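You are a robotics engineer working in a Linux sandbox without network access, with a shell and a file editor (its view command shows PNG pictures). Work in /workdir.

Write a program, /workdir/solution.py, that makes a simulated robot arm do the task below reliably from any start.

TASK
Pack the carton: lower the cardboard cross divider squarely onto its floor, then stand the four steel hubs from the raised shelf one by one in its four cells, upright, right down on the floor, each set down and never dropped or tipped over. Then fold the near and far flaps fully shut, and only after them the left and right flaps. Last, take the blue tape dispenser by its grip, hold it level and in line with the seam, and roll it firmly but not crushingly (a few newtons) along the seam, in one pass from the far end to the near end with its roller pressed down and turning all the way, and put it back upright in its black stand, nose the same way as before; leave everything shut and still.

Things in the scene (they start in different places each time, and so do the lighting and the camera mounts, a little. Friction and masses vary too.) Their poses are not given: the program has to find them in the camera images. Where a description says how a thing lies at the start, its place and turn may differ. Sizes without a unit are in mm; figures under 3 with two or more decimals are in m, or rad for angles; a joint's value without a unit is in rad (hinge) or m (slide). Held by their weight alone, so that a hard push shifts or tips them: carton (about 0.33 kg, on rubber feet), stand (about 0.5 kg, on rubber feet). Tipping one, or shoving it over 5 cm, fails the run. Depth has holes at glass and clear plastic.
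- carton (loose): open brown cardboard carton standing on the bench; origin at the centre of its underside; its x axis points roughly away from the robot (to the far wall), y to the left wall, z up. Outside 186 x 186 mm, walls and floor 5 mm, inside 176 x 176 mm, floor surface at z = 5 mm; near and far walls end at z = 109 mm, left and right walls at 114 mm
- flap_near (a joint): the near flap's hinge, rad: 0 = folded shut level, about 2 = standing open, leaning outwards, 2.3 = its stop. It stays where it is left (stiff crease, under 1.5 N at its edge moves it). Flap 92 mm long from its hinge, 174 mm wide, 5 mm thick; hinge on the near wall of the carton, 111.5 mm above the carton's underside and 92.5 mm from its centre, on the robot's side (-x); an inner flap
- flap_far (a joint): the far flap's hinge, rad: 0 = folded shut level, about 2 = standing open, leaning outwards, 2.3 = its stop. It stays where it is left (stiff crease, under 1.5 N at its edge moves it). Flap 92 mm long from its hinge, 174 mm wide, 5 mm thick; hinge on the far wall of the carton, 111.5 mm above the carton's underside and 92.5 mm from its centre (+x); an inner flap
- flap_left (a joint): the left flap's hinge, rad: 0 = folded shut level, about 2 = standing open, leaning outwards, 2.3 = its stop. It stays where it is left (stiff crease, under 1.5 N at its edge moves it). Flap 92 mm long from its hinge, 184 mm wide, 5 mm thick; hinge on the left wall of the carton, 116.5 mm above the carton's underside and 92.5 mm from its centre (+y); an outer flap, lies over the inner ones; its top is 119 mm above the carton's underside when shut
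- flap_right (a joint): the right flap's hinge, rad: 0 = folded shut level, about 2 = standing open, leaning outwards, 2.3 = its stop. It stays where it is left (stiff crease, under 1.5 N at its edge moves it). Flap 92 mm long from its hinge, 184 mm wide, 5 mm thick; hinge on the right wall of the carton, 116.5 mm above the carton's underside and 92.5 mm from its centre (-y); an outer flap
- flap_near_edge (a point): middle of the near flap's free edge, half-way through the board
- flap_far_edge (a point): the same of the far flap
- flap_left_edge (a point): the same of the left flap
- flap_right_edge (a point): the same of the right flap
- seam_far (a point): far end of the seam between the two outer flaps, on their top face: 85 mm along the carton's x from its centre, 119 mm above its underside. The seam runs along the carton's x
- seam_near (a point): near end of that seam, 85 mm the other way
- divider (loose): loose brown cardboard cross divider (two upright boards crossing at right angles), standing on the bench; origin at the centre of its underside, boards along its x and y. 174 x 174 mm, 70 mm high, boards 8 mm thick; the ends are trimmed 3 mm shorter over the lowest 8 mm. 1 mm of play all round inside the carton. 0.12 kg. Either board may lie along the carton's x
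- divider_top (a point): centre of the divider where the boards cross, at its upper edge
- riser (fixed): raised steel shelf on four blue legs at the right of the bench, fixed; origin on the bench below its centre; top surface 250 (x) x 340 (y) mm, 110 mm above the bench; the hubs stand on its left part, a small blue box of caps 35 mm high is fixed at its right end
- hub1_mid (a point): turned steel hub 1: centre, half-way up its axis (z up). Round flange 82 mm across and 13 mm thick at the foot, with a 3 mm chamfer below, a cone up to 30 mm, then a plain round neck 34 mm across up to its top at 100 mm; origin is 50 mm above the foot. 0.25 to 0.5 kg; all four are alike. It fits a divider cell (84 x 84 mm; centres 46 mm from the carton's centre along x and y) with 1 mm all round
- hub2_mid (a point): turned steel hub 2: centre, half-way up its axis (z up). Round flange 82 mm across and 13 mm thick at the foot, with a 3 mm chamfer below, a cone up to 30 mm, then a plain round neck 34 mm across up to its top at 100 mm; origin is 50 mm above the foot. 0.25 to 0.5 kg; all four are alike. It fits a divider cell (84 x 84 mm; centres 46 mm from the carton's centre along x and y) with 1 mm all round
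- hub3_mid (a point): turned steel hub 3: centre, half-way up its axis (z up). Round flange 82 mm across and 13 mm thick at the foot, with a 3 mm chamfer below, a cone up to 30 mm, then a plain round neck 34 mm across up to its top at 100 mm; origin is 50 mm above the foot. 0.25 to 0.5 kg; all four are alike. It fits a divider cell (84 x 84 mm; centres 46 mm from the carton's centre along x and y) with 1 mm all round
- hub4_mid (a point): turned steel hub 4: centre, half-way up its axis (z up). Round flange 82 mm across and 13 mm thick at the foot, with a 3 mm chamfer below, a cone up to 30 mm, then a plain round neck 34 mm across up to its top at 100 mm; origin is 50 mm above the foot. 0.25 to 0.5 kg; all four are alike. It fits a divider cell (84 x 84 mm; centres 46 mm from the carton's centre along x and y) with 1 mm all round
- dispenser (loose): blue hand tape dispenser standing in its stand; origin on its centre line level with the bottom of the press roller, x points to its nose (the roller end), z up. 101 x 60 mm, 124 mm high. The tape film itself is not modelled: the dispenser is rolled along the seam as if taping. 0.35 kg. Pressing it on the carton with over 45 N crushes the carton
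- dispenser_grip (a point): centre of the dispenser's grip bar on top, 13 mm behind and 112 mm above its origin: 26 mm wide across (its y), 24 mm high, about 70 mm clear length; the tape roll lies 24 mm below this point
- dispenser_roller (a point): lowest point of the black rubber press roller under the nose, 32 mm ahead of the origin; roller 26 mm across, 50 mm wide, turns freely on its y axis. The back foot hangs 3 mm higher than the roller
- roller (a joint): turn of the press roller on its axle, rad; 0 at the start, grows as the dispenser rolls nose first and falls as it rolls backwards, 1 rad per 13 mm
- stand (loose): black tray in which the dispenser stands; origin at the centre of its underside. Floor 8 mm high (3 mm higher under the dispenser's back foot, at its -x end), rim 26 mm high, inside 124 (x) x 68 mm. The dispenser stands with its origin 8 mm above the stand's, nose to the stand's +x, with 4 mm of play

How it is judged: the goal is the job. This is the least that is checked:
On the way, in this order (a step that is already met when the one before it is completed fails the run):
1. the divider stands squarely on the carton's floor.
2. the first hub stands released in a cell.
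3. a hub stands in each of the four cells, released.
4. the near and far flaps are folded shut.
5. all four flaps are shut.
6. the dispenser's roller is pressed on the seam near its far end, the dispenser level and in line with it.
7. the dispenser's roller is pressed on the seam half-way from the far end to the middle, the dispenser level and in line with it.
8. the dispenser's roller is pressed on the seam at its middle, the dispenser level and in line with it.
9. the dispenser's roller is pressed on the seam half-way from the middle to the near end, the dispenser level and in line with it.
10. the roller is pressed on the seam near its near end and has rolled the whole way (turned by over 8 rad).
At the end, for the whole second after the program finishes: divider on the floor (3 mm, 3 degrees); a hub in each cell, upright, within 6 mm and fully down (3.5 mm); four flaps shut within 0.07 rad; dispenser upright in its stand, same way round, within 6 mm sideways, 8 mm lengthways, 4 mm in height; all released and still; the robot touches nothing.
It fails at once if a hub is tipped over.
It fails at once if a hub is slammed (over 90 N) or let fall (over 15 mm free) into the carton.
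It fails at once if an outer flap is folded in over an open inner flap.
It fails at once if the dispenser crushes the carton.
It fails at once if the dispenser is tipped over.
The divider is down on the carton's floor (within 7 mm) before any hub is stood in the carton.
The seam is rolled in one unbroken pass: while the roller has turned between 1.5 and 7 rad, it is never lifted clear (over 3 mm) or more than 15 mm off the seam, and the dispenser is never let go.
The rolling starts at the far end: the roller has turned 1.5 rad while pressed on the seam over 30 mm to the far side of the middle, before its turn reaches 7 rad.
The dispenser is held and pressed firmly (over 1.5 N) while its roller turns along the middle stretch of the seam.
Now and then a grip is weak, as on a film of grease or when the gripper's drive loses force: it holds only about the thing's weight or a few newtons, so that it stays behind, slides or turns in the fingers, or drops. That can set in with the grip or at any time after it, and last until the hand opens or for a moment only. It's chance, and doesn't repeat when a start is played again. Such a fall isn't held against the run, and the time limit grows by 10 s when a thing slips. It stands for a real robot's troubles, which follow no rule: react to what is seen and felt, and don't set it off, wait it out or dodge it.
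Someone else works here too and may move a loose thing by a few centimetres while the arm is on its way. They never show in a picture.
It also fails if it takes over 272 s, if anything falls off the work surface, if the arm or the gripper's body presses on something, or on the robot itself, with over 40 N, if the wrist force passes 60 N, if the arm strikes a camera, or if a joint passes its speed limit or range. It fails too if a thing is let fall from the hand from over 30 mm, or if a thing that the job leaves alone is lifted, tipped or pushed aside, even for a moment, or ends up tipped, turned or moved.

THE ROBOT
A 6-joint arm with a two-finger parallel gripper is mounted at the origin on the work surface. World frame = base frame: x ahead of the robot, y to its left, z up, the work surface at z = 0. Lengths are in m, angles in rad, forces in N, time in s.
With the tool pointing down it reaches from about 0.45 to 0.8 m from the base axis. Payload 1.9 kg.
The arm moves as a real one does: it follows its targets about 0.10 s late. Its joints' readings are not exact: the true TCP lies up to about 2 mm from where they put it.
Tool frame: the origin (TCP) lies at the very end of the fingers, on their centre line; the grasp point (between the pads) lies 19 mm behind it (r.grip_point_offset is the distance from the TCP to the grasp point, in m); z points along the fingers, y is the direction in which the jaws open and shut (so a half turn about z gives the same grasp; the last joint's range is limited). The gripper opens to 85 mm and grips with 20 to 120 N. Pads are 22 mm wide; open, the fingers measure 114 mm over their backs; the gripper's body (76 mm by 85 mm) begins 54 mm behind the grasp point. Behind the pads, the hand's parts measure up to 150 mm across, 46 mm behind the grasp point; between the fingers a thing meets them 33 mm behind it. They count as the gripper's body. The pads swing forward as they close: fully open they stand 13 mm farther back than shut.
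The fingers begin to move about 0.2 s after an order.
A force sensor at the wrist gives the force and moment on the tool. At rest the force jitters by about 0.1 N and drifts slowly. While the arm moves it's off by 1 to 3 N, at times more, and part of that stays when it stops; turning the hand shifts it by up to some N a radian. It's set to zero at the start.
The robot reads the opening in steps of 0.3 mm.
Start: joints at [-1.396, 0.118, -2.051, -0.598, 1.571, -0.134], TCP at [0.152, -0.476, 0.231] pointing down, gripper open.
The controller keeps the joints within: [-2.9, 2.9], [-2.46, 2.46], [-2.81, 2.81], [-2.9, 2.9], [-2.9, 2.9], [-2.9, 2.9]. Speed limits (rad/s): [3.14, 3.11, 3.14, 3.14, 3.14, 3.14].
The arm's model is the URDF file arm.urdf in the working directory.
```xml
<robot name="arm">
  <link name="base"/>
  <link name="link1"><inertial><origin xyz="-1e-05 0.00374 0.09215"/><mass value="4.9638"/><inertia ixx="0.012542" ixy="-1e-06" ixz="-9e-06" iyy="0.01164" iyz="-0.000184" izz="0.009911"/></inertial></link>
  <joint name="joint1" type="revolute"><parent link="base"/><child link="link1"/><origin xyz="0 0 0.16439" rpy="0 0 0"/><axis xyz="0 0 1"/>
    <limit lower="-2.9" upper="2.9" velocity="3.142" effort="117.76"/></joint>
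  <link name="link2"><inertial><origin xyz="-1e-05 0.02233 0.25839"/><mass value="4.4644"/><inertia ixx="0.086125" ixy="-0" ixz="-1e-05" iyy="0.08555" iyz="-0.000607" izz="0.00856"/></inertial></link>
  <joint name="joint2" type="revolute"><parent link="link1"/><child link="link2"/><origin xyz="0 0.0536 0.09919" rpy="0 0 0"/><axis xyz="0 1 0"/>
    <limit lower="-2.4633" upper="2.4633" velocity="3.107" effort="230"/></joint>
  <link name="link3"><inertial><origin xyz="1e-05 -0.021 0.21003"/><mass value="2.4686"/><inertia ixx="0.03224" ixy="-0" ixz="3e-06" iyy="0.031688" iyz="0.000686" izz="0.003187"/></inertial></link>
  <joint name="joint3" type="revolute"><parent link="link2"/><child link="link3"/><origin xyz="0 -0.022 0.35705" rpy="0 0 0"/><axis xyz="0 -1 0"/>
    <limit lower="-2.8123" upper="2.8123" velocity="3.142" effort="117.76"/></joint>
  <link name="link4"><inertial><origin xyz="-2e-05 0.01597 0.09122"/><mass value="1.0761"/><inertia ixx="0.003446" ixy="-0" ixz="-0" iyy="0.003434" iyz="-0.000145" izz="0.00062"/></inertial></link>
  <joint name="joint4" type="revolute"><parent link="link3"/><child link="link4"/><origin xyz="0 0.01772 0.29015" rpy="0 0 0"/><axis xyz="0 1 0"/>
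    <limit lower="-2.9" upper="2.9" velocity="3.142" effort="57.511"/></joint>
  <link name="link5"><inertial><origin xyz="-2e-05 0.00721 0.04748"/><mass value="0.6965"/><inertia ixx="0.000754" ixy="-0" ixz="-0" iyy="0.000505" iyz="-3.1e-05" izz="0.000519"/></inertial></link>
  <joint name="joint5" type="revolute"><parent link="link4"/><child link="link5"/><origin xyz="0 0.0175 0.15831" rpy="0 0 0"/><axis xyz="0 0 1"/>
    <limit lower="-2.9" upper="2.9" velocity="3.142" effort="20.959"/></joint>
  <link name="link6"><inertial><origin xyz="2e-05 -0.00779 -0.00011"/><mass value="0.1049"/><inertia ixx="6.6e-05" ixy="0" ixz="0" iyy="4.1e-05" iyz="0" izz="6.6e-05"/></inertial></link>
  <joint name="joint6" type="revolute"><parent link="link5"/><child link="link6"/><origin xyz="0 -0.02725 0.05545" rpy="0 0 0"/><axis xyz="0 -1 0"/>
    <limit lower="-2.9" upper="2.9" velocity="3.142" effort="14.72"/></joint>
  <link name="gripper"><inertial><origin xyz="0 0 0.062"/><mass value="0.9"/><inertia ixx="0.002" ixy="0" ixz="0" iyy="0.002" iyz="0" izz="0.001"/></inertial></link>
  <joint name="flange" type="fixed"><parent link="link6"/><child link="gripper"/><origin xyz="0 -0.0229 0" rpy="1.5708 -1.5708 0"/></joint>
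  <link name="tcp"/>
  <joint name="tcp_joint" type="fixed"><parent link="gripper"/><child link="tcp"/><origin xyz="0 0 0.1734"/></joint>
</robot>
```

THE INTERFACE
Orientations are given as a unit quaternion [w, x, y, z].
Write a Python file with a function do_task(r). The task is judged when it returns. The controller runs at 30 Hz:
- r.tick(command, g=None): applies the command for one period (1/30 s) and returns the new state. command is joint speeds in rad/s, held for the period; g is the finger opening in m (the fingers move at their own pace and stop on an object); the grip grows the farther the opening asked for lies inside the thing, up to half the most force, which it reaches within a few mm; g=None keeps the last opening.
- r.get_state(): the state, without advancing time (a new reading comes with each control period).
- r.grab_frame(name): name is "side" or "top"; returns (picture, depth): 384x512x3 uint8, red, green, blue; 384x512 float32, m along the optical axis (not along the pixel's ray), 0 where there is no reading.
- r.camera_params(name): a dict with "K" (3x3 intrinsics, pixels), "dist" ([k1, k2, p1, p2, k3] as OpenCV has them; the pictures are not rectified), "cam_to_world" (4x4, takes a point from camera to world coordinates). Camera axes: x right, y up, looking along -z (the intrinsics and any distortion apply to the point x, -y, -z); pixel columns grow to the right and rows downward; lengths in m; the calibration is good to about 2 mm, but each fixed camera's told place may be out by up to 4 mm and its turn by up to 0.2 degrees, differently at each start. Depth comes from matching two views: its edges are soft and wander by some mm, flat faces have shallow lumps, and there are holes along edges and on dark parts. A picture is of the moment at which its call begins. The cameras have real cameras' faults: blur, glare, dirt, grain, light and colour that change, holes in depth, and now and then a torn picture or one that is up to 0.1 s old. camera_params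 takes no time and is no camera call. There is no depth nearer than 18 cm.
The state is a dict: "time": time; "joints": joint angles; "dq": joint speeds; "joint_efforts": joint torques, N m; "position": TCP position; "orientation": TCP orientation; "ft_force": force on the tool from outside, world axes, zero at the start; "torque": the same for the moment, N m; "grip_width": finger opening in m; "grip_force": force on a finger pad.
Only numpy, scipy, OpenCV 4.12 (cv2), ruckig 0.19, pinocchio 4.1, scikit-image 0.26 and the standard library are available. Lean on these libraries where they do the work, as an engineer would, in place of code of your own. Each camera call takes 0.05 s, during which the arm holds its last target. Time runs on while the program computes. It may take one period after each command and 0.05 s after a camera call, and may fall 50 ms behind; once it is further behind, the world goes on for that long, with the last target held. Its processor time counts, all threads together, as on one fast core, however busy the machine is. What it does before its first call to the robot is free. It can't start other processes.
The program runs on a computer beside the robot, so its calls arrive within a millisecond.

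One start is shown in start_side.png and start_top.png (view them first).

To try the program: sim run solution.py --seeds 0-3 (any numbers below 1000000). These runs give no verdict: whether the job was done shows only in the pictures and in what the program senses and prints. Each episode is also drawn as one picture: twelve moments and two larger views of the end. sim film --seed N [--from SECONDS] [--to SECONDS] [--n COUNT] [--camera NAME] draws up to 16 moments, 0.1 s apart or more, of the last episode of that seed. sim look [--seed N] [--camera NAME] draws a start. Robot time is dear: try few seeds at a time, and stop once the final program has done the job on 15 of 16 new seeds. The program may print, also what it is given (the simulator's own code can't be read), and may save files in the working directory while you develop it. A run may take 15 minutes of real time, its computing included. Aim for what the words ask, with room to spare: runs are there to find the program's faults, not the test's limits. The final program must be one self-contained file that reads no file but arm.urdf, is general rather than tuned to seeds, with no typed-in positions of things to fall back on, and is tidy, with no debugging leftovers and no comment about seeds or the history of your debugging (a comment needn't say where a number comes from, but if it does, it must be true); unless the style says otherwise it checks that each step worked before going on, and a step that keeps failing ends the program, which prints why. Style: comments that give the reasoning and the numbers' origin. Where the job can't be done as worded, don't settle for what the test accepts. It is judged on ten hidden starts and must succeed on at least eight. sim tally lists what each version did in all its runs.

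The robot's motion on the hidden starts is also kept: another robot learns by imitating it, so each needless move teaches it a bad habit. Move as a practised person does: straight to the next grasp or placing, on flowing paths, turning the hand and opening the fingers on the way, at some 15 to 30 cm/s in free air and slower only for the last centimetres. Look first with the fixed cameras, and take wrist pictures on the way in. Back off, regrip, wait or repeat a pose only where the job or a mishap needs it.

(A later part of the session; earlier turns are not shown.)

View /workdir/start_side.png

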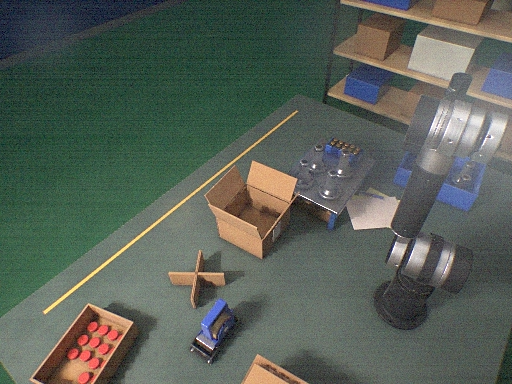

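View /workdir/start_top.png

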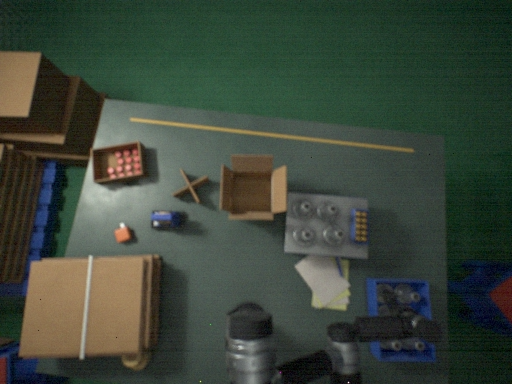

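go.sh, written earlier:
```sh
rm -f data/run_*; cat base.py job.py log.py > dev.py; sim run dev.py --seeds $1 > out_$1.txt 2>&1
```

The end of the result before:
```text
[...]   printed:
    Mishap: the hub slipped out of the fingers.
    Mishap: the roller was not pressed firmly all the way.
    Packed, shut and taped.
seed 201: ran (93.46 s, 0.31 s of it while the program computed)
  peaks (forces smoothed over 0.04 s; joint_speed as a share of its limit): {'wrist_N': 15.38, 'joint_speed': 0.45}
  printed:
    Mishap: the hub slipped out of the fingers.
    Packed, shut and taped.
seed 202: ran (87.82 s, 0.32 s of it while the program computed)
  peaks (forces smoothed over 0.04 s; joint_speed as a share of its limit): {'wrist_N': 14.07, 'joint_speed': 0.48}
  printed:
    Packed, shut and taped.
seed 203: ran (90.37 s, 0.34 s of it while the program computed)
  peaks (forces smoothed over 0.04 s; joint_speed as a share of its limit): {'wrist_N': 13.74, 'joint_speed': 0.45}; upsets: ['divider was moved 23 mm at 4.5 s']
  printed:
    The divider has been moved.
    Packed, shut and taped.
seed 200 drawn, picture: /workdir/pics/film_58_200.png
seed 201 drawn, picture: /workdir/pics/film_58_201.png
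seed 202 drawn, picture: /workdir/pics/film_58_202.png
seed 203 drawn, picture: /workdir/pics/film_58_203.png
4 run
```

```bash
cd /workdir && sim film --seed 200 --from 78 --to 96 --n 16 --camera side
```

```text
picture: /workdir/pics/part_6_200.png
```

View /workdir/pics/part_6_200.png

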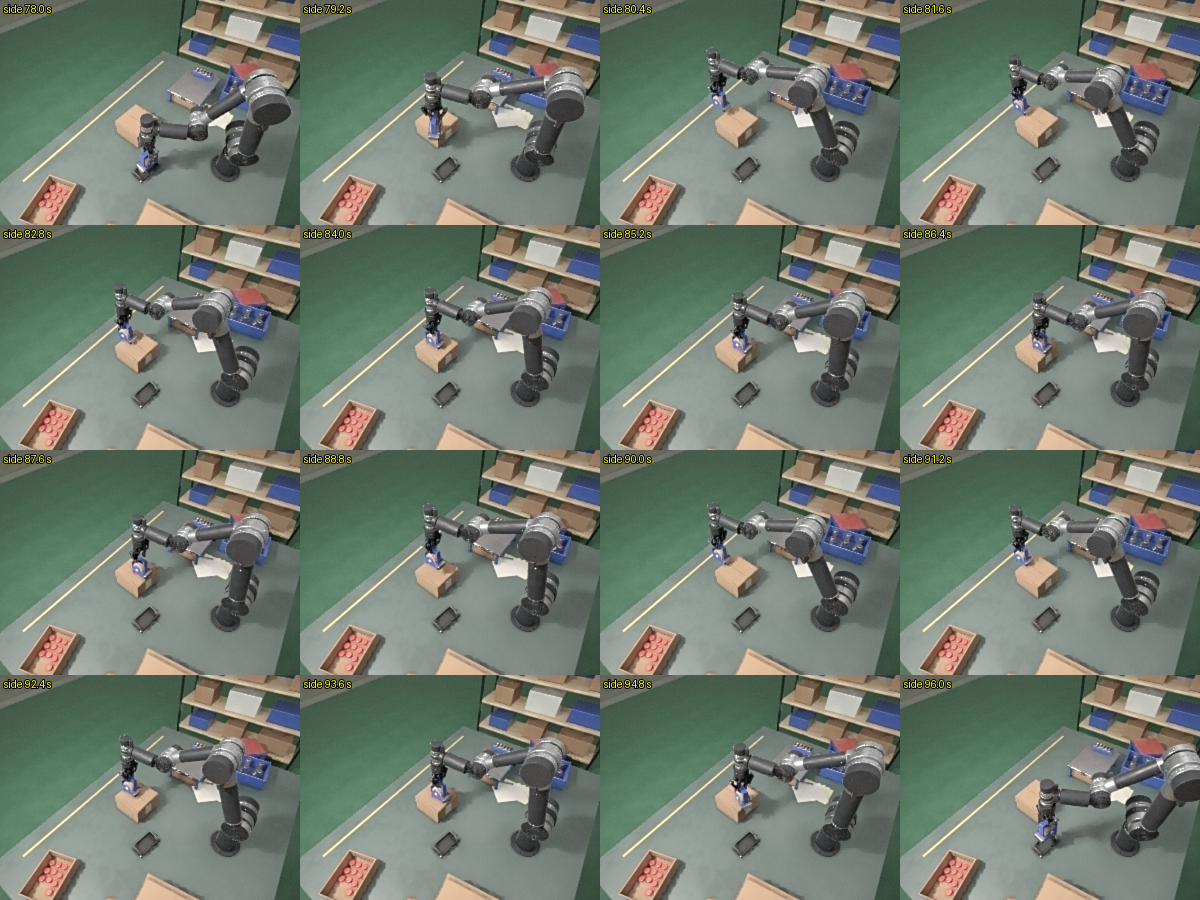

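```bash
cd /workdir && python3 - <<'P'
import cv2,numpy as np
a=cv2.imread('pics/part_6_200.png')
P
sim film --seed 200 --from 81 --to 85.5 --n 16 --camera side; cp pics/part_7_200.png keep200.png;  sim film --seed 200 --from 90.3 --to 94.8 --n 16 --camera side; python3 - <<'P'
import cv2,numpy as np
c=[]
for f in ('keep200.png','pics/part_8_200.png'):
    a=cv2.imread(f)
    for i in range(0,16,2):
        t=a[225*(i//4):225*(i//4+1),300*(i%4):300*(i%4+1)]
        c.append(cv2.resize(t[85:145,105:165],None,fx=5,fy=5,interpolation=cv2.INTER_CUBIC))
cv2.imwrite('o.png',np.vstack([np.hstack(c[4*k:4*k+4]) for k in range(4)]))
P
sh go.sh 200; grep -E "^seed|Mishap|in hand disp|touch|press" out_200.txt | cut -c1-300; grep -h press out_*.txt | cut -c1-230 | tail -32
```

View /workdir/o.png

```text
picture: /workdir/pics/part_7_200.png
picture: /workdir/pics/part_8_200.png
seed 200: ran (88.73 s, 0.29 s of it while the program computed)
    77.9   in hand dispenser [ 0.32 -0.59 -1.36] 0.0 0.95 world [ 0.26 -0.62] 62
    79.1 touch [ 0.49 -0.26  0.05]
    82.6 press [ 3.   3.4  6.8 10.3  9.4  8.6  8.6  8.1  6.5  5.8  5.5  4.1  4.6  4.4  4.5  4.5  5.9  5.2  6.1  6.1  6.3  6.9  7.1  6.3  5.7  6.3  7.1  7.2  7.3  7.2  6.9  6.5  6.6  5.7  5.8  6.1] min 3.03116955370277 [-0.16 -1.66 -0.77]
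    84.7   in hand dispenser [ 0.7   0.14 -1.91] 0.0 0.95 world [ 0.01 -0.72] 62
seed 200 drawn, picture: /workdir/pics/film_59_200.png
    78.8 press [ 4.4  4.6  4.6  6.8 11.6  9.1  8.4  7.4  6.1  4.3  3.6  3.   3.1  2.2  2.7  2.9  3.   3.9  4.6  4.9  5.5  5.7  6.4  6.6  7.6  6.7  7.8  7.2  7.7  7.1  7.2  6.7  5.8  6.   5.7  6.   5.7  5.7  6.6
    82.6 press [ 4.6  4.7  4.7  7.1 11.7  8.9  8.   7.2  5.4  4.1  4.5  4.   3.7  3.3  2.8  2.4  2.6  4.   4.7  5.   5.6  5.9  5.9  6.   6.5  6.3  7.6  7.6  6.8  6.8  7.1  7.1  7.7  6.4  6.4  6.6  5.7  4.8  5.5
    107.7 press [ 4.6  4.5  4.6  6.8 11.3  9.3  8.5  7.   6.6  5.3  3.9  3.6  3.4  2.8  2.5  2.7  3.6  2.9  3.8  4.9  4.9  5.6  6.2  6.9  6.9  6.6  6.8  7.3  7.3  7.8  7.   7.4  6.5  6.9  6.6  5.6  6.2  6.   5.2
    77.4 press [ 4.2  4.1  4.   7.3 12.   9.7  9.   7.8  6.8  4.9  3.9  3.5  2.8  3.1  2.7  1.7  2.   2.5  3.8  4.4  4.8  5.2  5.6  5.7  6.9  8.   7.9  7.5  7.1  7.3  7.5  7.6  6.9  6.7  5.6  5.5  6.   6.4  6.4
    83.1 press [ 3.6  3.6  7.3 10.   9.2  8.7  8.8  8.8  8.5  8.3  6.   5.1  4.7  3.9  4.2  4.7  4.   4.6  5.8  5.7  6.2  6.8  6.1  6.2  6.7  7.4  6.6  7.4  7.6  6.9  6.5  6.1  6.7  5.5  5.8  6.1] min 3.4409121685497297 [-0.02  0.
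    79.3 press [3.7 3.5 8.3 9.9 9.2 9.1 8.8 8.  8.9 7.5 6.3 4.  4.1 4.3 4.5 4.7 5.2 5.2 6.5 5.6 6.2 5.8 7.4 7.1 7.2 6.7 6.9 7.2 6.  6.7 6.6 6.3 6.4 6.8 5.9 6.1] min 3.400062636405923 [-0.08 -0.82 -0.68]
    80.8 press [ 3.6  3.8  7.3 10.6  9.1  8.9  8.8  8.2  8.2  7.5  5.9  5.3  3.5  3.7  4.   4.8  5.4  5.5  5.8  6.3  6.3  6.5  6.6  7.1  6.5  6.8  6.6  6.5  6.2  6.1  6.6  5.6  6.6  6.2  6.6  6. ] min 3.257794965236057 [-0.01 -1.8
    82.5 press [ 3.2  3.3  7.5 10.2  9.1  8.7  8.5  8.   8.6  7.7  6.6  4.9  4.2  4.   4.7  4.   5.   5.3  6.3  6.2  6.   5.8  7.2  5.7  6.6  6.2  7.1  6.8  7.   6.8  6.7  6.5  6.1  6.   6.7  6.4] min 3.1004156935601697 [ 0.05  0.
    81.6 press [ 4.   3.9  7.5 10.2  9.2  8.5  8.4  8.3  7.7  7.2  5.7  5.1  3.9  4.2  3.9  5.2  4.6  5.8  5.6  5.7  6.   7.   6.9  6.9  7.   6.4  6.3  6.5  7.5  6.5  5.9  5.6  6.4  6.5  6.1  6.3] min 3.68872413387619 [-0.04  0.34
    82.1 press [ 4.2  4.2  6.8 10.5  8.5  8.7  8.7  8.6  7.4  5.8  4.3  3.3  4.7  5.7  5.4  5.1  5.5  5.4  5.7  7.   5.5  7.3  7.4  5.8  6.6  6.4  6.5  6.6  6.4  5.8  6.4  6.5  5.9  6.5  6.1  6.2] min 3.2640917755873904 [-0.12 -0.
    79.9 press [ 3.2  3.4  7.7 10.6  9.1  8.7  8.8  8.   7.5  6.   4.6  4.4  5.1  4.5  4.5  6.   5.3  4.4  5.6  6.4  6.6  7.4  7.2  7.2  6.6  6.7  6.8  6.7  7.3  6.8  6.5  6.6  6.8  6.   6.3  5.9] min 3.169616347330341 [ 0.02  0.5
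    91.6 press [ 3.9  4.   7.1 11.   9.   9.   8.9  8.5  7.9  7.4  5.8  3.7  3.9  4.2  4.7  4.5  4.6  5.9  6.2  6.4  6.   6.6  6.2  7.1  6.8  6.2  6.4  7.2  6.5  7.5  6.6  6.6  6.1  6.6  6.6  6.2] min 3.6911131917403224 [-0.07 -2.
    78.6 press [ 3.7  3.9  7.6 10.2  9.6  9.1  9.2  8.5  7.4  7.5  7.7  7.4  7.8  6.   5.4  4.1  3.4  4.   4.1  4.   5.2  6.4  5.5  5.9  6.6  7.   7.7  6.7  6.6  6.1  7.1  6.1  7.6  6.5  6.4  6.4] min 2.858799188941677 [ 0.01  0.0
    78.2 press [ 3.1  3.3  7.6 10.5  9.2  9.   9.   8.4  9.   6.8  5.3  4.8  4.3  4.1  5.   4.9  5.2  5.7  5.3  6.   5.6  6.2  6.9  6.4  6.5  7.4  7.3  7.   6.   7.2  6.2  6.6  7.2  6.   6.   6.3] min 3.061653548289844 [ 0.07  0.5
    79.5 press [ 4.1  3.9  7.3 10.2  9.3  9.1  8.1  8.3  7.9  7.7  5.5  4.3  4.   4.2  4.8  4.9  5.4  5.7  6.1  6.1  5.9  6.8  6.3  6.4  6.6  6.7  7.   6.6  6.   6.7  6.7  6.9  5.9  6.5  5.7  6.1] min 3.789380141689045 [ 0.   -0.2
    79.5 press [ 3.8  3.5  7.4 10.1  9.2  9.2  8.2  8.5  8.6  7.2  6.   4.5  4.6  4.3  4.8  4.7  5.6  5.2  5.6  6.   6.3  6.2  6.9  7.1  6.6  7.2  6.6  6.9  6.1  5.6  6.5  6.7  6.1  6.3  6.3  6.5] min 3.5290270902962493 [-0.1  -0.
    81.0 press [ 3.2  3.4  7.2 10.4  8.7  8.8  8.3  7.9  7.7  7.5  7.4  5.9  4.5  4.7  4.3  4.7  4.9  5.4  5.9  5.1  6.9  6.9  6.9  6.7  6.7  5.6  6.5  6.1  6.6  6.4  6.4  7.1  6.5  6.2  6.3  6.5] min 3.0897099682956704 [ 0.17 -4.
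    82.6 press [ 3.   3.4  6.8 10.3  9.4  8.6  8.6  8.1  6.5  5.8  5.5  4.1  4.6  4.4  4.5  4.5  5.9  5.2  6.1  6.1  6.3  6.9  7.1  6.3  5.7  6.3  7.1  7.2  7.3  7.2  6.9  6.5  6.6  5.7  5.8  6.1] min 3.03116955370277 [-0.16 -1.66
    72.5 press [ 3.8  4.   3.9  6.9 11.6  8.8  8.9  9.   8.6  8.4  8.5  7.5  5.9  5.6  4.7  4.6  4.3  4.9  5.2  5.3  4.6  5.   5.   5.2  5.2  6.3  5.5  5.3  6.3  6.8  7.   6.5  6.8  6.8  6.9  7.   6.8  7.3  6.5
    76.7 press [ 4.3  4.1  4.1  7.8 11.8  9.2  9.3  9.3  8.5  8.8  8.5  7.3  6.1  5.4  4.3  5.   3.8  4.   4.2  5.3  4.1  5.   5.4  5.4  5.3  6.   6.8  7.4  7.2  7.   6.4  6.5  6.8  7.2  6.5  6.6  6.4  5.8  6.7
    76.6 press [ 4.   4.2  4.2  7.7 12.   9.1  9.1  9.6 10.   8.8  7.1  7.4  6.4  5.7  5.4  4.6  4.   4.2  3.6  3.5  4.8  4.6  5.3  5.8  5.6  6.2  6.   6.8  7.2  6.   6.8  6.6  6.6  7.3  7.6  6.7  6.5  6.7  7.
    82.1 press [ 4.4  4.5  4.4  8.  12.3  9.7  9.5  9.8  9.   8.4  8.3  7.   5.4  4.6  4.8  4.3  3.7  4.   4.7  3.9  4.5  4.9  6.   6.   6.1  6.2  6.   6.9  6.9  6.7  6.5  6.8  6.8  7.5  6.7  6.9  7.5  7.1  6.4
    82.8 press [ 3.7  4.   3.9  7.7 12.   9.2  9.2  8.9  7.5  6.6  6.3  5.4  5.2  4.7  4.3  4.1  4.1  4.4  5.1  5.5  5.6  5.1  5.8  6.1  7.   6.9  6.3  7.3  7.4  5.7  6.1  6.7  6.4  6.8  6.   6.8  7.   6.6  6.6
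    77.2 press [ 3.7  3.9  3.8  7.7 11.9  9.6  9.5  9.3  8.4  8.3  7.1  6.4  6.1  5.1  4.5  4.3  4.2  4.5  4.5  4.7  4.9  5.4  5.1  5.6  5.6  5.9  5.8  6.7  7.   6.5  6.8  7.   6.6  6.9  6.4  7.3  6.7  5.8  6.7
    74.4 press [ 4.4  4.7  4.6  7.3 11.8  8.7  8.3  8.2  6.8  6.7  5.9  5.2  4.7  4.8  4.7  3.4  3.5  4.7  5.   5.   5.6  6.2  5.9  6.2  6.   6.8  6.7  6.9  6.3  6.5  6.8  7.   6.6  6.6  6.8  6.3  6.6  6.3  6.1
    76.2 press [ 4.7  4.7  4.6  7.  11.2  9.4  8.5  9.2  9.1  8.7  7.7  7.3  7.6  6.   4.9  4.4  4.8  4.2  4.   4.6  4.2  4.7  5.   5.7  6.2  5.9  6.2  6.2  6.3  6.5  6.8  6.3  6.7  6.6  6.5  6.3  6.6  6.5  6.8
```

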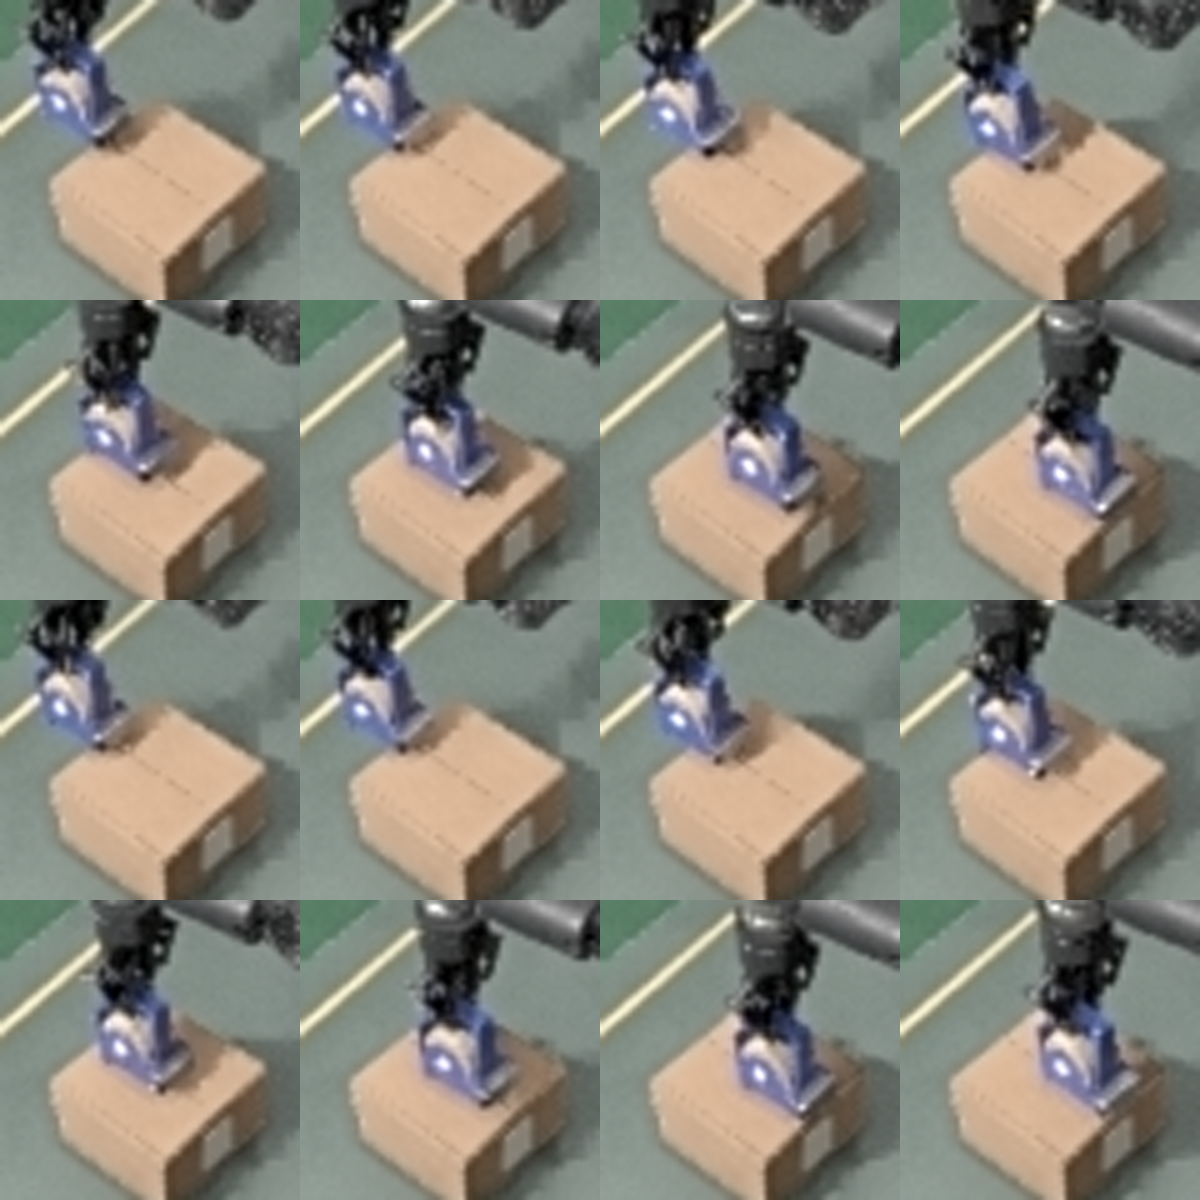

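```bash
cd /workdir && sim run solution.py --seeds 204-209 2>&1 | tee f2.txt | grep -v drawn
```

```text
seed 204: ran (83.41 s, 0.31 s of it while the program computed)
  peaks (forces smoothed over 0.04 s; joint_speed as a share of its limit): {'wrist_N': 15.6, 'joint_speed': 0.46}
  printed:
    Packed, shut and taped.
seed 205: ran (86.7 s, 0.33 s of it while the program computed)
  peaks (forces smoothed over 0.04 s; joint_speed as a share of its limit): {'wrist_N': 14.03, 'joint_speed': 0.48}; upsets: ['divider was moved 21 mm at 3.7 s']
  printed:
    The divider has been moved.
    Packed, shut and taped.
seed 206: ran (108.07 s, 0.33 s of it while the program computed)
  peaks (forces smoothed over 0.04 s; joint_speed as a share of its limit): {'wrist_N': 14.72, 'joint_speed': 0.46}; upsets: ['divider was moved 22 mm at 4.4 s']
  printed:
    The divider has been moved.
    Mishap: the divider has shifted in the fingers.
    Mishap: the divider has shifted in the fingers.
    Packed, shut and taped.
seed 207: ran (84.57 s, 0.33 s of it while the program computed)
  peaks (forces smoothed over 0.04 s; joint_speed as a share of its limit): {'wrist_N': 14.96, 'joint_speed': 0.46}; upsets: ['divider was moved 16 mm at 3.5 s']
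  printed:
    The divider has been moved.
    Packed, shut and taped.
seed 208: ran (85.21 s, 0.31 s of it while the program computed)
  peaks (forces smoothed over 0.04 s; joint_speed as a share of its limit): {'wrist_N': 15.34, 'joint_speed': 0.46}
  printed:
    Packed, shut and taped.
seed 209: ran (86.78 s, 0.28 s of it while the program computed)
  peaks (forces smoothed over 0.04 s; joint_speed as a share of its limit): {'wrist_N': 15.66, 'joint_speed': 0.43}
  printed:
    Packed, shut and taped.
6 run
```

```bash
cd /workdir && sim film --seed 206 --from 5.5 --to 35.5 --n 16 --camera side; cp pics/part_9_206.png keep206.png; cp pics/film_*_206.png keepfilm206.png; sh go.sh 206;  grep -E "^seed|Mishap|in hand div|pitch" out_206.txt | head -8; python3 dips.py; cat dips.py log.py
```

View /workdir/keep206.png

```text
picture: /workdir/pics/part_9_206.png
seed 206: ran (85.52 s, 0.32 s of it while the program computed)
    9.4   pitch 2.4 1 faltered False
    9.4   in hand divider [-1.3   1.79  3.94] 0.0 0.95 world [-1.21  1.85] 58
    19.4   pitch 0.9 1 faltered False
    29.0   pitch -0.8 1 faltered False
    38.9   pitch -1.1 1 faltered False
    48.7   pitch -0.4 1 faltered False
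    74.6   pitch -1.0 1 faltered False
run 0 84.2
import pickle,glob,numpy as np
np.set_printoptions(suppress=True,precision=1,linewidth=220)
for n,f in enumerate(sorted(glob.glob('data/run_*'))):
    L=pickle.load(open(f,'rb'))['L']; print('run',n,L[-1,0].round(1))
    shut=(L[:,16]==0)&(L[:,10]>.003)&(L[:,10]<.036)
    for i in range(1,len(L)-1):
        if shut[i] and shut[i-1] and L[i-1,11]>50 and L[i,11]<50:
            print('  t %.2f z %.0f'%(L[i,0],L[i,3]*1e3),'f',L[i-2:i+14,11].round(),'w',L[[i-2,i+2,min(i+14,len(L)-1)],10]*1e3,'Fz',L[i-2:i+14,6])

import pickle as _pk, time as _tm
class _R:
    def __init__(s,r): s.r=r; s.L=[]; s.F=[]; s.N=[]; s.grip_point_offset=r.grip_point_offset; s.C={}
    def tick(s,c,g=None):
        st=s.r.tick(c,g); a=_ARM[0].target[:4] if _ARM else np.zeros(4)
        s.L.append(np.r_[st['time'],st['position'],st['ft_force'],st['torque'],st['grip_width'],st['grip_force'],a,-1 if g is None else g,st['joints'],c]); return st
    def get_state(s): return s.r.get_state()
    def camera_params(s,n): s.C[n]=s.r.camera_params(n); return s.C[n]
    def grab_frame(s,n):
        t=s.r.get_state()['time']; f=s.r.grab_frame(n); s.F.append((t,n,(None,f[1] if n=="top" or len(s.F)<70 else None))); return f
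_ARM=[]
_init=Arm.__init__
def _i(s,*a): _init(s,*a); _ARM.append(s)
Arm.__init__=_i
_task=do_task
_print=print
def print(*a):
    _print('%.1f'%_ARM[0].state['time'] if _ARM else '',*a)
def do_task(r):
    R=_R(r)
    try: _task(R)
    finally:
        _pk.dump(dict(L=np.array(R.L),F=R.F,C=R.C),open('data/run_%d.pkl'%(_tm.time()*1000),'wb'))
```

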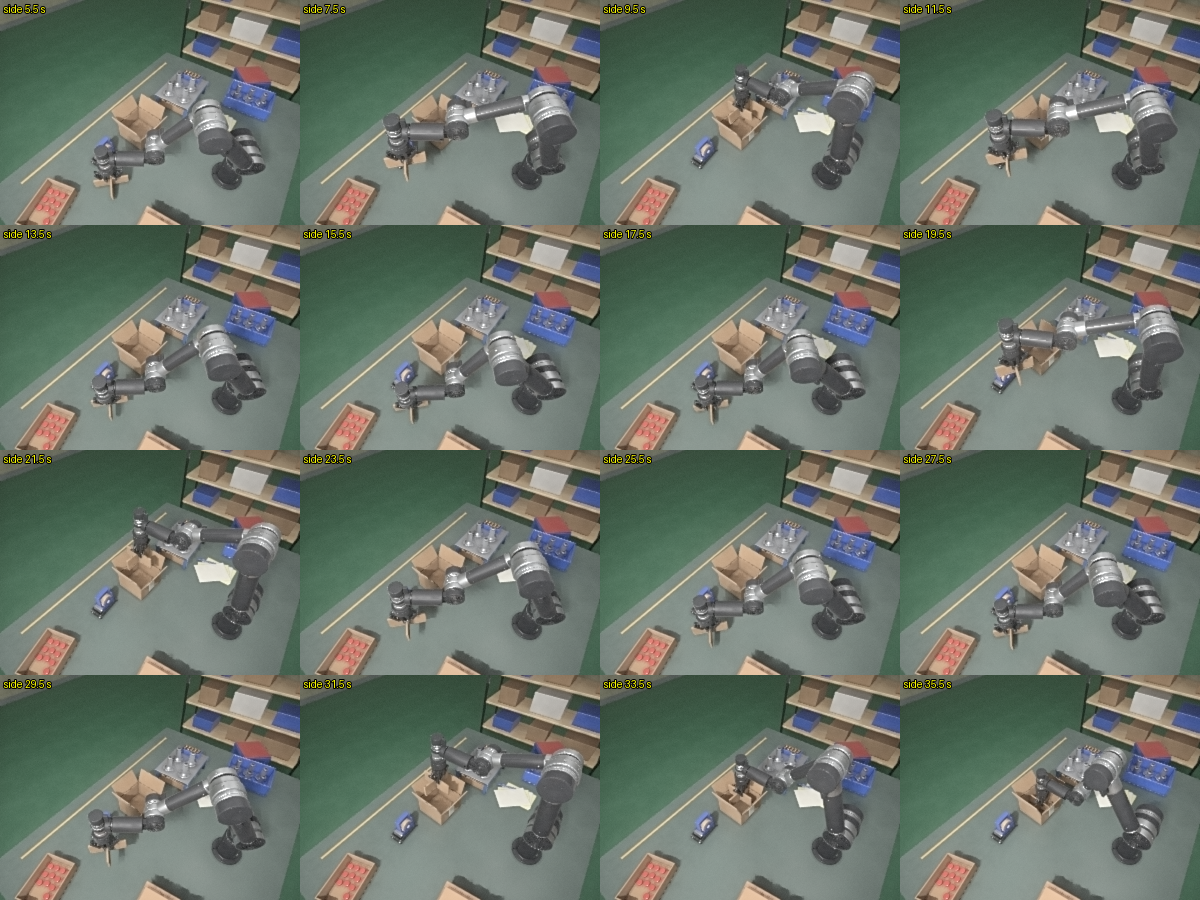

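```bash
cd /workdir && sim run solution.py --seeds 210-215 2>&1 | tee f3.txt | grep -v drawn
```

```text
seed 210: ran (86.93 s, 0.26 s of it while the program computed)
  peaks (forces smoothed over 0.04 s; joint_speed as a share of its limit): {'wrist_N': 13.63, 'joint_speed': 0.46}; upsets: ['divider was moved 23 mm at 4.1 s']
  printed:
    The divider has been moved.
    Packed, shut and taped.
seed 211: ran (83.85 s, 0.28 s of it while the program computed)
  peaks (forces smoothed over 0.04 s; joint_speed as a share of its limit): {'wrist_N': 15.22, 'joint_speed': 0.46}; upsets: ['divider was moved 22 mm at 3.6 s']
  printed:
    The divider has been moved.
    Packed, shut and taped.
seed 212: ran (86.43 s, 0.29 s of it while the program computed)
  peaks (forces smoothed over 0.04 s; joint_speed as a share of its limit): {'wrist_N': 13.89, 'joint_speed': 0.46}
  printed:
    Packed, shut and taped.
seed 213: ran (102.76 s, 0.28 s of it while the program computed)
  peaks (forces smoothed over 0.04 s; joint_speed as a share of its limit): {'wrist_N': 15.09, 'joint_speed': 0.46}
  printed:
    Mishap: the divider has shifted in the fingers.
    Packed, shut and taped.
seed 214: ran (85.91 s, 0.28 s of it while the program computed)
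  peaks (forces smoothed over 0.04 s; joint_speed as a share of its limit): {'wrist_N': 14.38, 'joint_speed': 0.49}; upsets: ['divider was moved 24 mm at 4.1 s']
  printed:
    The divider has been moved.
    Packed, shut and taped.
seed 215: ran (85.27 s, 0.33 s of it while the program computed)
  peaks (forces smoothed over 0.04 s; joint_speed as a share of its limit): {'wrist_N': 15.69, 'joint_speed': 0.45}; upsets: ['divider was moved 25 mm at 3.4 s']
  printed:
    The divider has been moved.
    Packed, shut and taped.
6 run
```

```bash
cd /workdir && python3 - <<'P'
import cv2,numpy as np,glob,re
c=[]
for s in range(200,216):
    f=sorted(glob.glob(f'pics/film_*_{s}.png'),key=lambda n:int(n.split('_')[1]))[0]
    a=cv2.imread(f); t=a[675+130:675+370,600+130:600+430].copy()
    cv2.putText(t,str(s),(4,18),0,.6,(0,255,255),2); c.append(t)
cv2.imwrite('o.png',np.vstack([np.hstack(c[4*k:4*k+4]) for k in range(4)]))
P
for s in 201 202 203 204 205 207 208 209 210 211 212 213 214 215; do T=$(cat f1.txt f2.txt f3.txt | grep "^seed $s: ran" | sed 's/.*ran (\([0-9.]*\) s.*/\1/'); t=$(python3 -c "print(round($T-31.0,1))"); echo $s $(sim film --seed $s --from $t --to $(python3 -c "print($t+0.2)") --n 1 --camera side); done > parts.txt; cat parts.txt; sim tally | tail -12
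```

View /workdir/o.png

```text
201 picture: /workdir/pics/part_10_201.png
202 picture: /workdir/pics/part_11_202.png
203 picture: /workdir/pics/part_12_203.png
204 picture: /workdir/pics/part_13_204.png
205 picture: /workdir/pics/part_14_205.png
207 picture: /workdir/pics/part_15_207.png
208 picture: /workdir/pics/part_16_208.png
209 picture: /workdir/pics/part_17_209.png
210 picture: /workdir/pics/part_18_210.png
211 picture: /workdir/pics/part_19_211.png
212 picture: /workdir/pics/part_20_212.png
213 picture: /workdir/pics/part_21_213.png
214 picture: /workdir/pics/part_22_214.png
215 picture: /workdir/pics/part_23_215.png
version 8, dev.py: 8 runs, on seeds 5-12; peak wrist force 40 N, highest fall 0 mm
version 9, devi.py: 1 runs, on seeds 12; peak wrist force 14 N, highest fall 27 mm
version 10, dev.py: 4 runs, on seeds 13-16; peak wrist force 15 N, highest fall 0 mm
version 11, dev.py: 6 runs, on seeds 17-22; peak wrist force 16 N, highest fall 0 mm
version 12, devi.py: 1 runs, on seeds 23; peak wrist force 7 N, highest fall 1 mm
version 13, devi.py: 1 runs, on seeds 23; peak wrist force 3 N, highest fall 1 mm
version 14, devi.py: 1 runs, on seeds 23; peak wrist force 14 N, highest fall 2 mm
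version 15, solution.py: 8 runs, on seeds 100-107; peak wrist force 16 N, highest fall 1 mm
version 16, dev.py: 3 runs, on seeds 101,104,106; peak wrist force 15 N, highest fall 0 mm
version 17, devi.py: 1 runs, on seeds 104; peak wrist force 16 N, highest fall 0 mm
version 18, solution.py as it stands: 16 runs, on seeds 200-215; peak wrist force 16 N, highest fall 1 mm
version 19, dev.py: 2 runs, on seeds 200,206; peak wrist force 15 N, highest fall 0 mm
```

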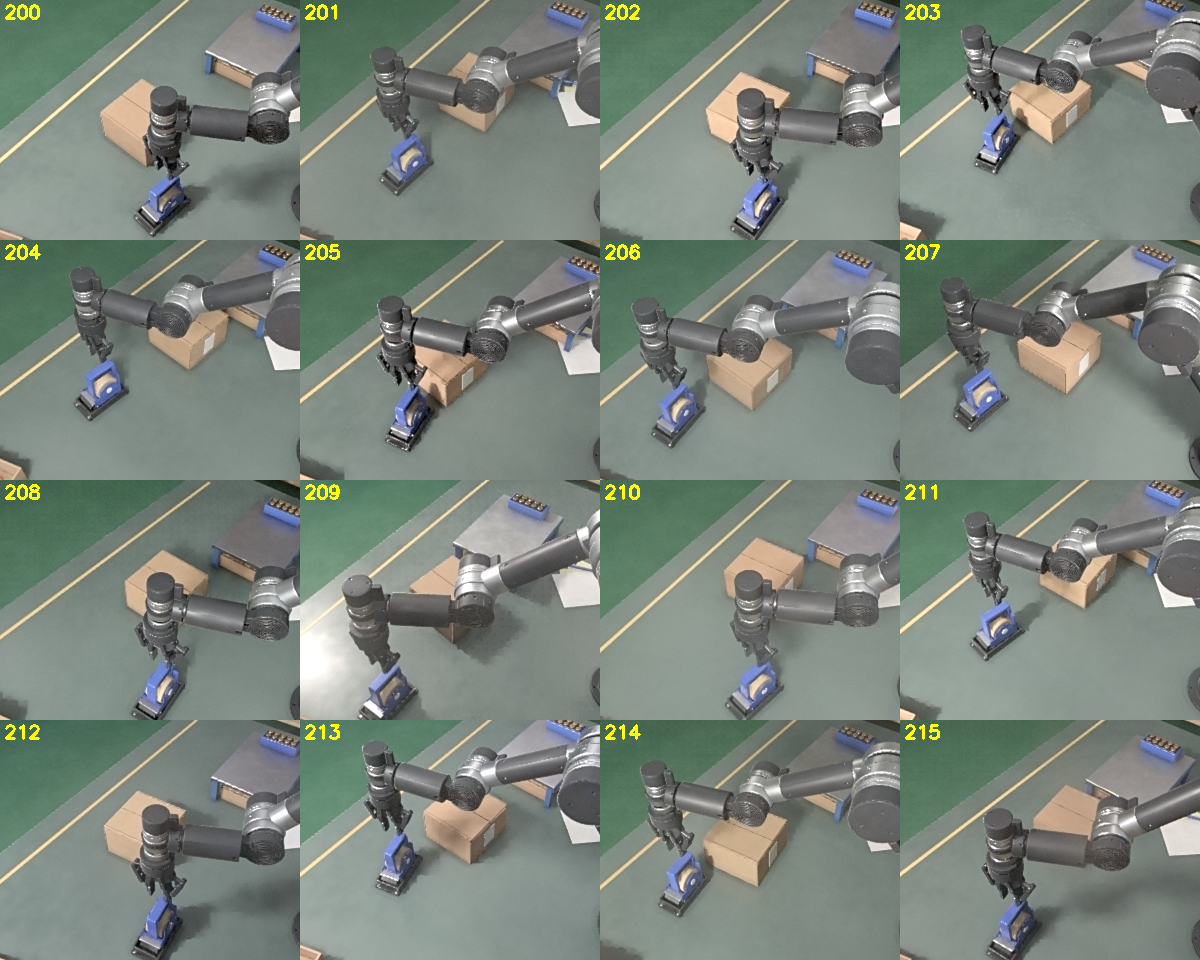

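```bash
cd /workdir && python3 - <<'P'
import cv2,numpy as np
c=[]
for l in open('parts.txt'):
    s,_,f=l.split(); a=cv2.imread(f); h,w=a.shape[:2]
    if s=='201': print(a.shape)
    k=600/ w if w<700 else None
    t=a[:225,:300] if h<=230 else a
    t=cv2.resize(t,(600,450))[130:290,200:400]
    t=cv2.resize(t,None,fx=1.5,fy=1.5,interpolation=cv2.INTER_CUBIC); cv2.putText(t,s,(4,18),0,.6,(0,255,255),2); c.append(t)
c+= [np.zeros_like(c[0])]*2
cv2.imwrite('o.png',np.vstack([np.hstack(c[4*k:4*k+4]) for k in range(4)]))
P
grep -niE "seed|debug|#D|todo" solution.py; sed -n '/^# -* the job/,/^class Packer/p' solution.py; sed -n '/    def put/,/    def place_divider/p' solution.py
```

View /workdir/o.png

```text
(450, 1200, 3)
# ------------------------------------------------------------------- the job

TRIES = 5
GOOD_MATCH = 0.8              # things in plain view match by over 0.9
CLEAN_MATCH = 0.94            # the wrist matches less when the forearm is in front of it
FIRM_GRIP = 50.0              # N; a sound grip reads about 60
OVER_ALL = 0.235              # 25 mm over the open flaps and the hubs on the shelf
AJAR = 0.12                   # rad; shut flaps are seen within about 0.04 of zero
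SEAM_END = 0.083              # the roller runs to 2 mm from each end of the seam
FLOOR_FORCE = 4.5             # N; more than rubbing on a wall gives
ROLLING_FORCE = 6.0           # N: over 1.5 N even when the moving sensor is 3 N out


@dataclass
class Grasp:
    """How a kind of thing is held: the tool's x lies along the thing's."""
    x: float                  # the TCP in the thing's frame
    z: float
    width: float              # of the thing between the pads
    opening: float            # of the fingers on the way in and out
    period: float             # the turn after which the grasp is the same
    touch: float              # N, the least rise in force that means it has met something
    rim: float                # how far from its centre it is likely to catch on an edge
    trust: float              # weight of a picture of it in the hand, against the grasp's own
    seen_shift: float         # the least shift and swing in the hand that a picture proves:
    seen_swing: float         # some three spreads beyond the error seen with a sound grip


# The divider is pinched on one board, the 22 mm pads 6 mm clear of the other board;
# the fingers spoil pictures of so thin a thing by 2 to 3 mm, so these only show gross slips.
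# A hub is held by the top 28 mm of its neck: any lower and the fingers' backs would meet
# the carton's walls.  On the dispenser the fingertips stay 7 mm over the tape roll.
GRASPS = {"divider": Grasp(-0.021, 0.046, 0.008, 0.036, np.pi / 2, 2.0, 0.085, 0.0, 0.011, 0.12),
          "hub": Grasp(0.0, 0.072, 0.034, 0.056, np.pi, 3.0, 0.040, 0.4, 0.008, 0.09),
          "dispenser": Grasp(0.013, 0.095, 0.026, 0.052, 2 * np.pi, 3.0, 0.040, 0.4, 0.008, 0.07)}
# In a cell the hand stands diagonally, where its knuckles have most room between the flaps.
HUB_TURN = -np.pi / 4


@dataclass(eq=False)
class Thing:
    kind: Kind
    pose: np.ndarray          # as the cameras see it; the carton's ends with its flap angles

    @property
    def free(self):
        """The entries of the pose that change when it is pushed about."""
        return [X, Y, YAW] if self.kind.period else [X, Y]

    def distance(self, pose):
        return np.linalg.norm(self.pose[:2] - pose[:2])


class Packer:
    def put(self, site, spot, lift, height, lip, detour=None):
        """Stand the held thing at `spot()` in `site` and let go."""
        arm, name = self.arm, self.thing.kind.name
        for _ in range(2):
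            self.bring(site, spot, lift, height)
            # The divider jams in the carton at a tilt of 2 degrees, less than can be seen.
            doubtful = self.faltered and self.thing is self.divider
            if doubtful or (site is self.carton and abs(self.in_hand[PITCH]) > 0.15):
                raise Mishap(f"the {name} has shifted in the fingers")
            goal = self.hand_for(spot())
            legs = [(at_height(goal, goal[Z] + lip[1] + 0.008), SLOW, 0)]
            if detour is not None:
                legs.insert(0, (at_height(goal, goal[Z] + lip[1] + 0.028) + detour, 0.15, 0.005))
            arm.move([self.veer(legs[0][0]), *legs], 0.04)
            felt = self.lower(goal[Z], lip)
            # In a weak grip a thing gives way instead of pushing back, and trying again
            # will not help.  This low it is safe to let go and see where it stands.
            if felt or arm.place[Z] < goal[Z] + 0.012:
                self.thing.pose = np.r_[spot()[:3], arm.target[YAW], 0]
                arm.open(self.grasp.width + 0.008)
                if not felt:
                    raise Mishap(f"the floor was not felt under the {name}")
                return
        raise Mishap(f"the {name} will not go down")

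    # ---- the steps; each can start again from wherever a mishap has left things

    def is_in_carton(self, thing):
        # Down in a cell a hub's height is seen up to 7 mm too great.
        highest = CARTON_FLOOR + (12 if thing.kind is HUB else 4) * MM
        return thing.distance(self.carton.pose) < 0.09 and thing.pose[Z] < highest

    def place_divider(self):
```

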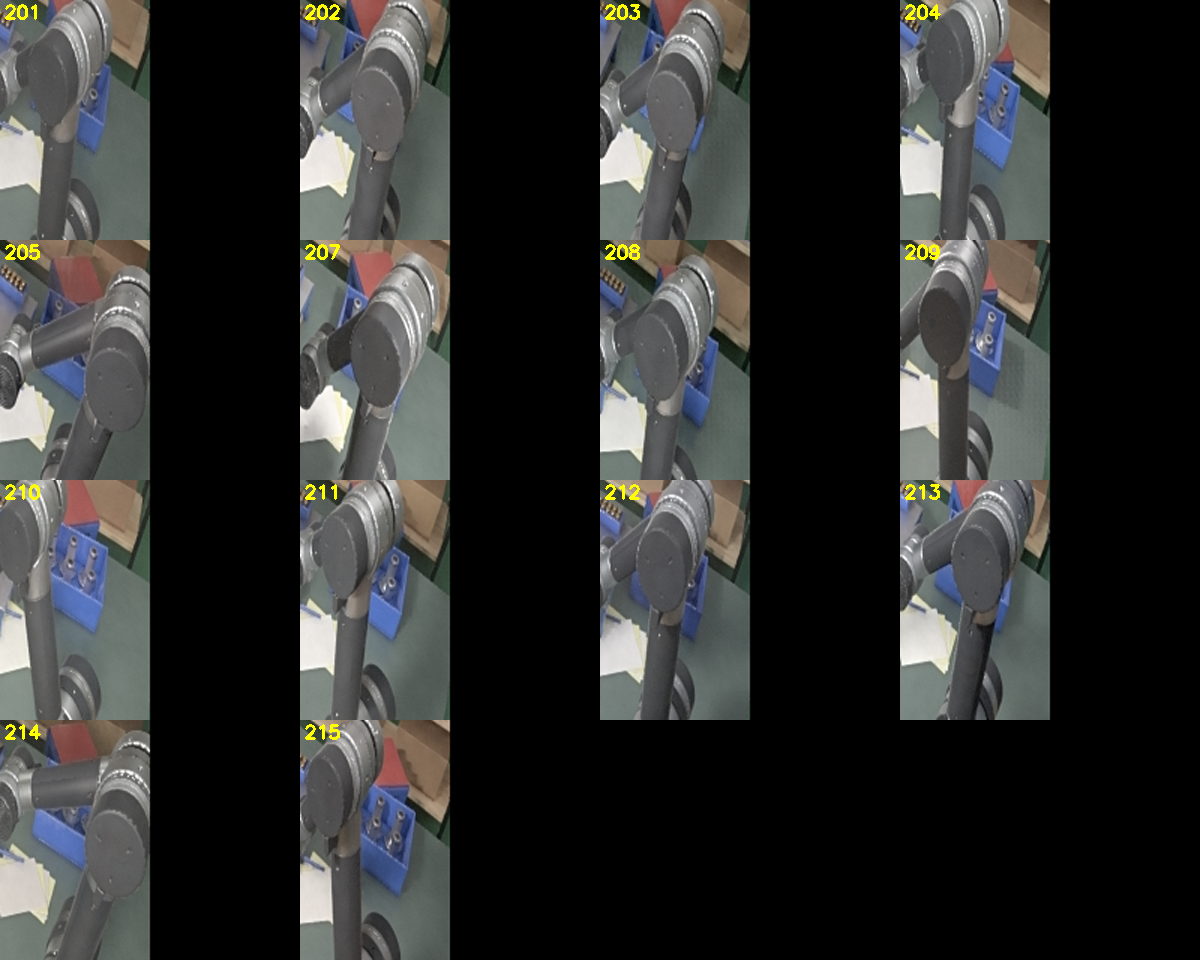

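```bash
cd /workdir && python3 - <<'P'
import cv2,numpy as np
c=[]
for l in open('parts.txt'):
    s,_,f=l.split(); t=cv2.imread(f)[160:280,215:365]
    t=cv2.resize(t,None,fx=2,fy=2,interpolation=cv2.INTER_CUBIC); cv2.putText(t,s,(4,18),0,.6,(0,255,255),2); c.append(t)
c+= [np.zeros_like(c[0])]*2
cv2.imwrite('o.png',np.vstack([np.hstack(c[4*k:4*k+4]) for k in range(4)]))
P
cat f1.txt f2.txt f3.txt | grep -c "was moved"; sim tally | head -9
```

View /workdir/o.png

```text
8
versions 1-7: 20 runs
version 8, dev.py: 8 runs, on seeds 5-12; peak wrist force 40 N, highest fall 0 mm
version 9, devi.py: 1 runs, on seeds 12; peak wrist force 14 N, highest fall 27 mm
version 10, dev.py: 4 runs, on seeds 13-16; peak wrist force 15 N, highest fall 0 mm
version 11, dev.py: 6 runs, on seeds 17-22; peak wrist force 16 N, highest fall 0 mm
version 12, devi.py: 1 runs, on seeds 23; peak wrist force 7 N, highest fall 1 mm
version 13, devi.py: 1 runs, on seeds 23; peak wrist force 3 N, highest fall 1 mm
version 14, devi.py: 1 runs, on seeds 23; peak wrist force 14 N, highest fall 2 mm
version 15, solution.py: 8 runs, on seeds 100-107; peak wrist force 16 N, highest fall 1 mm
```

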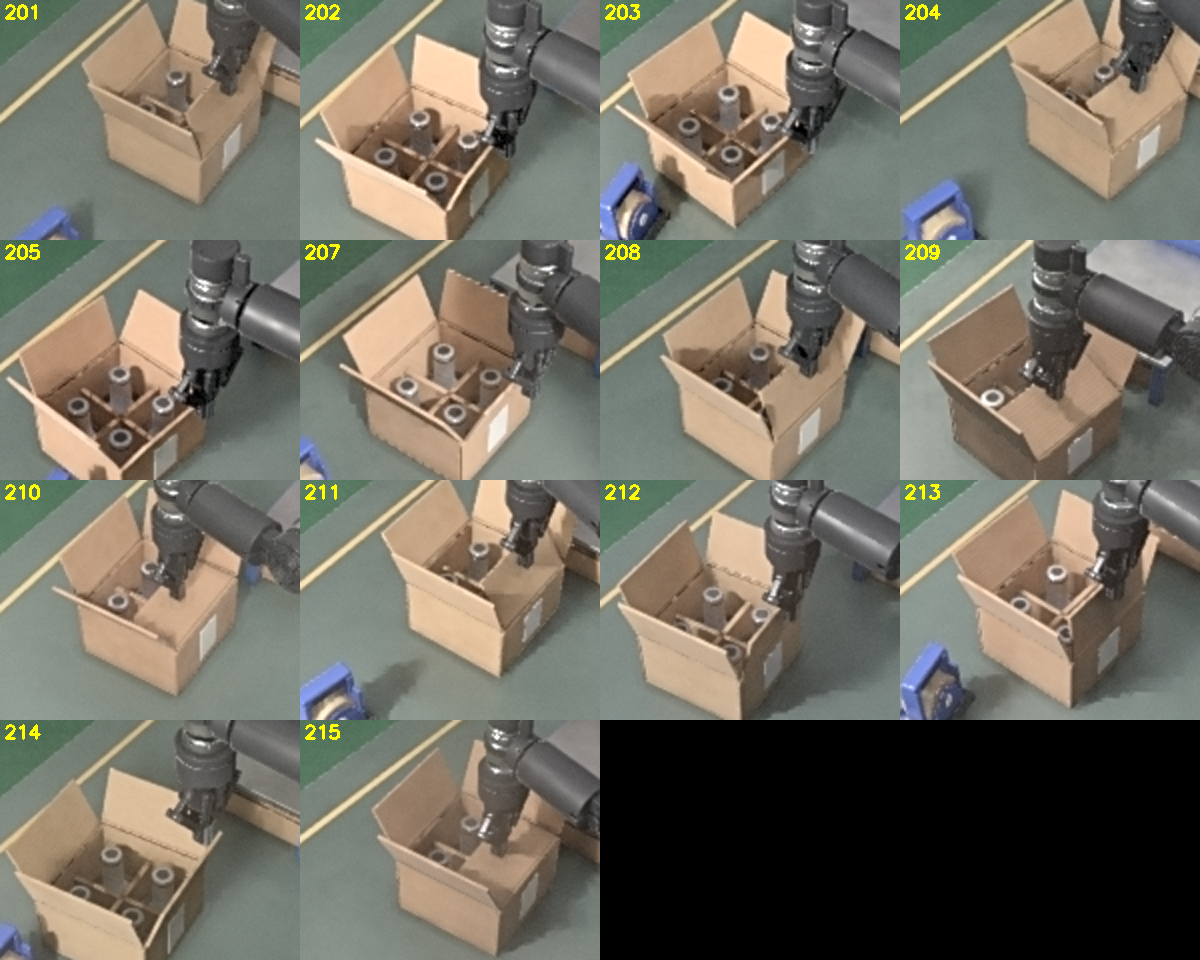

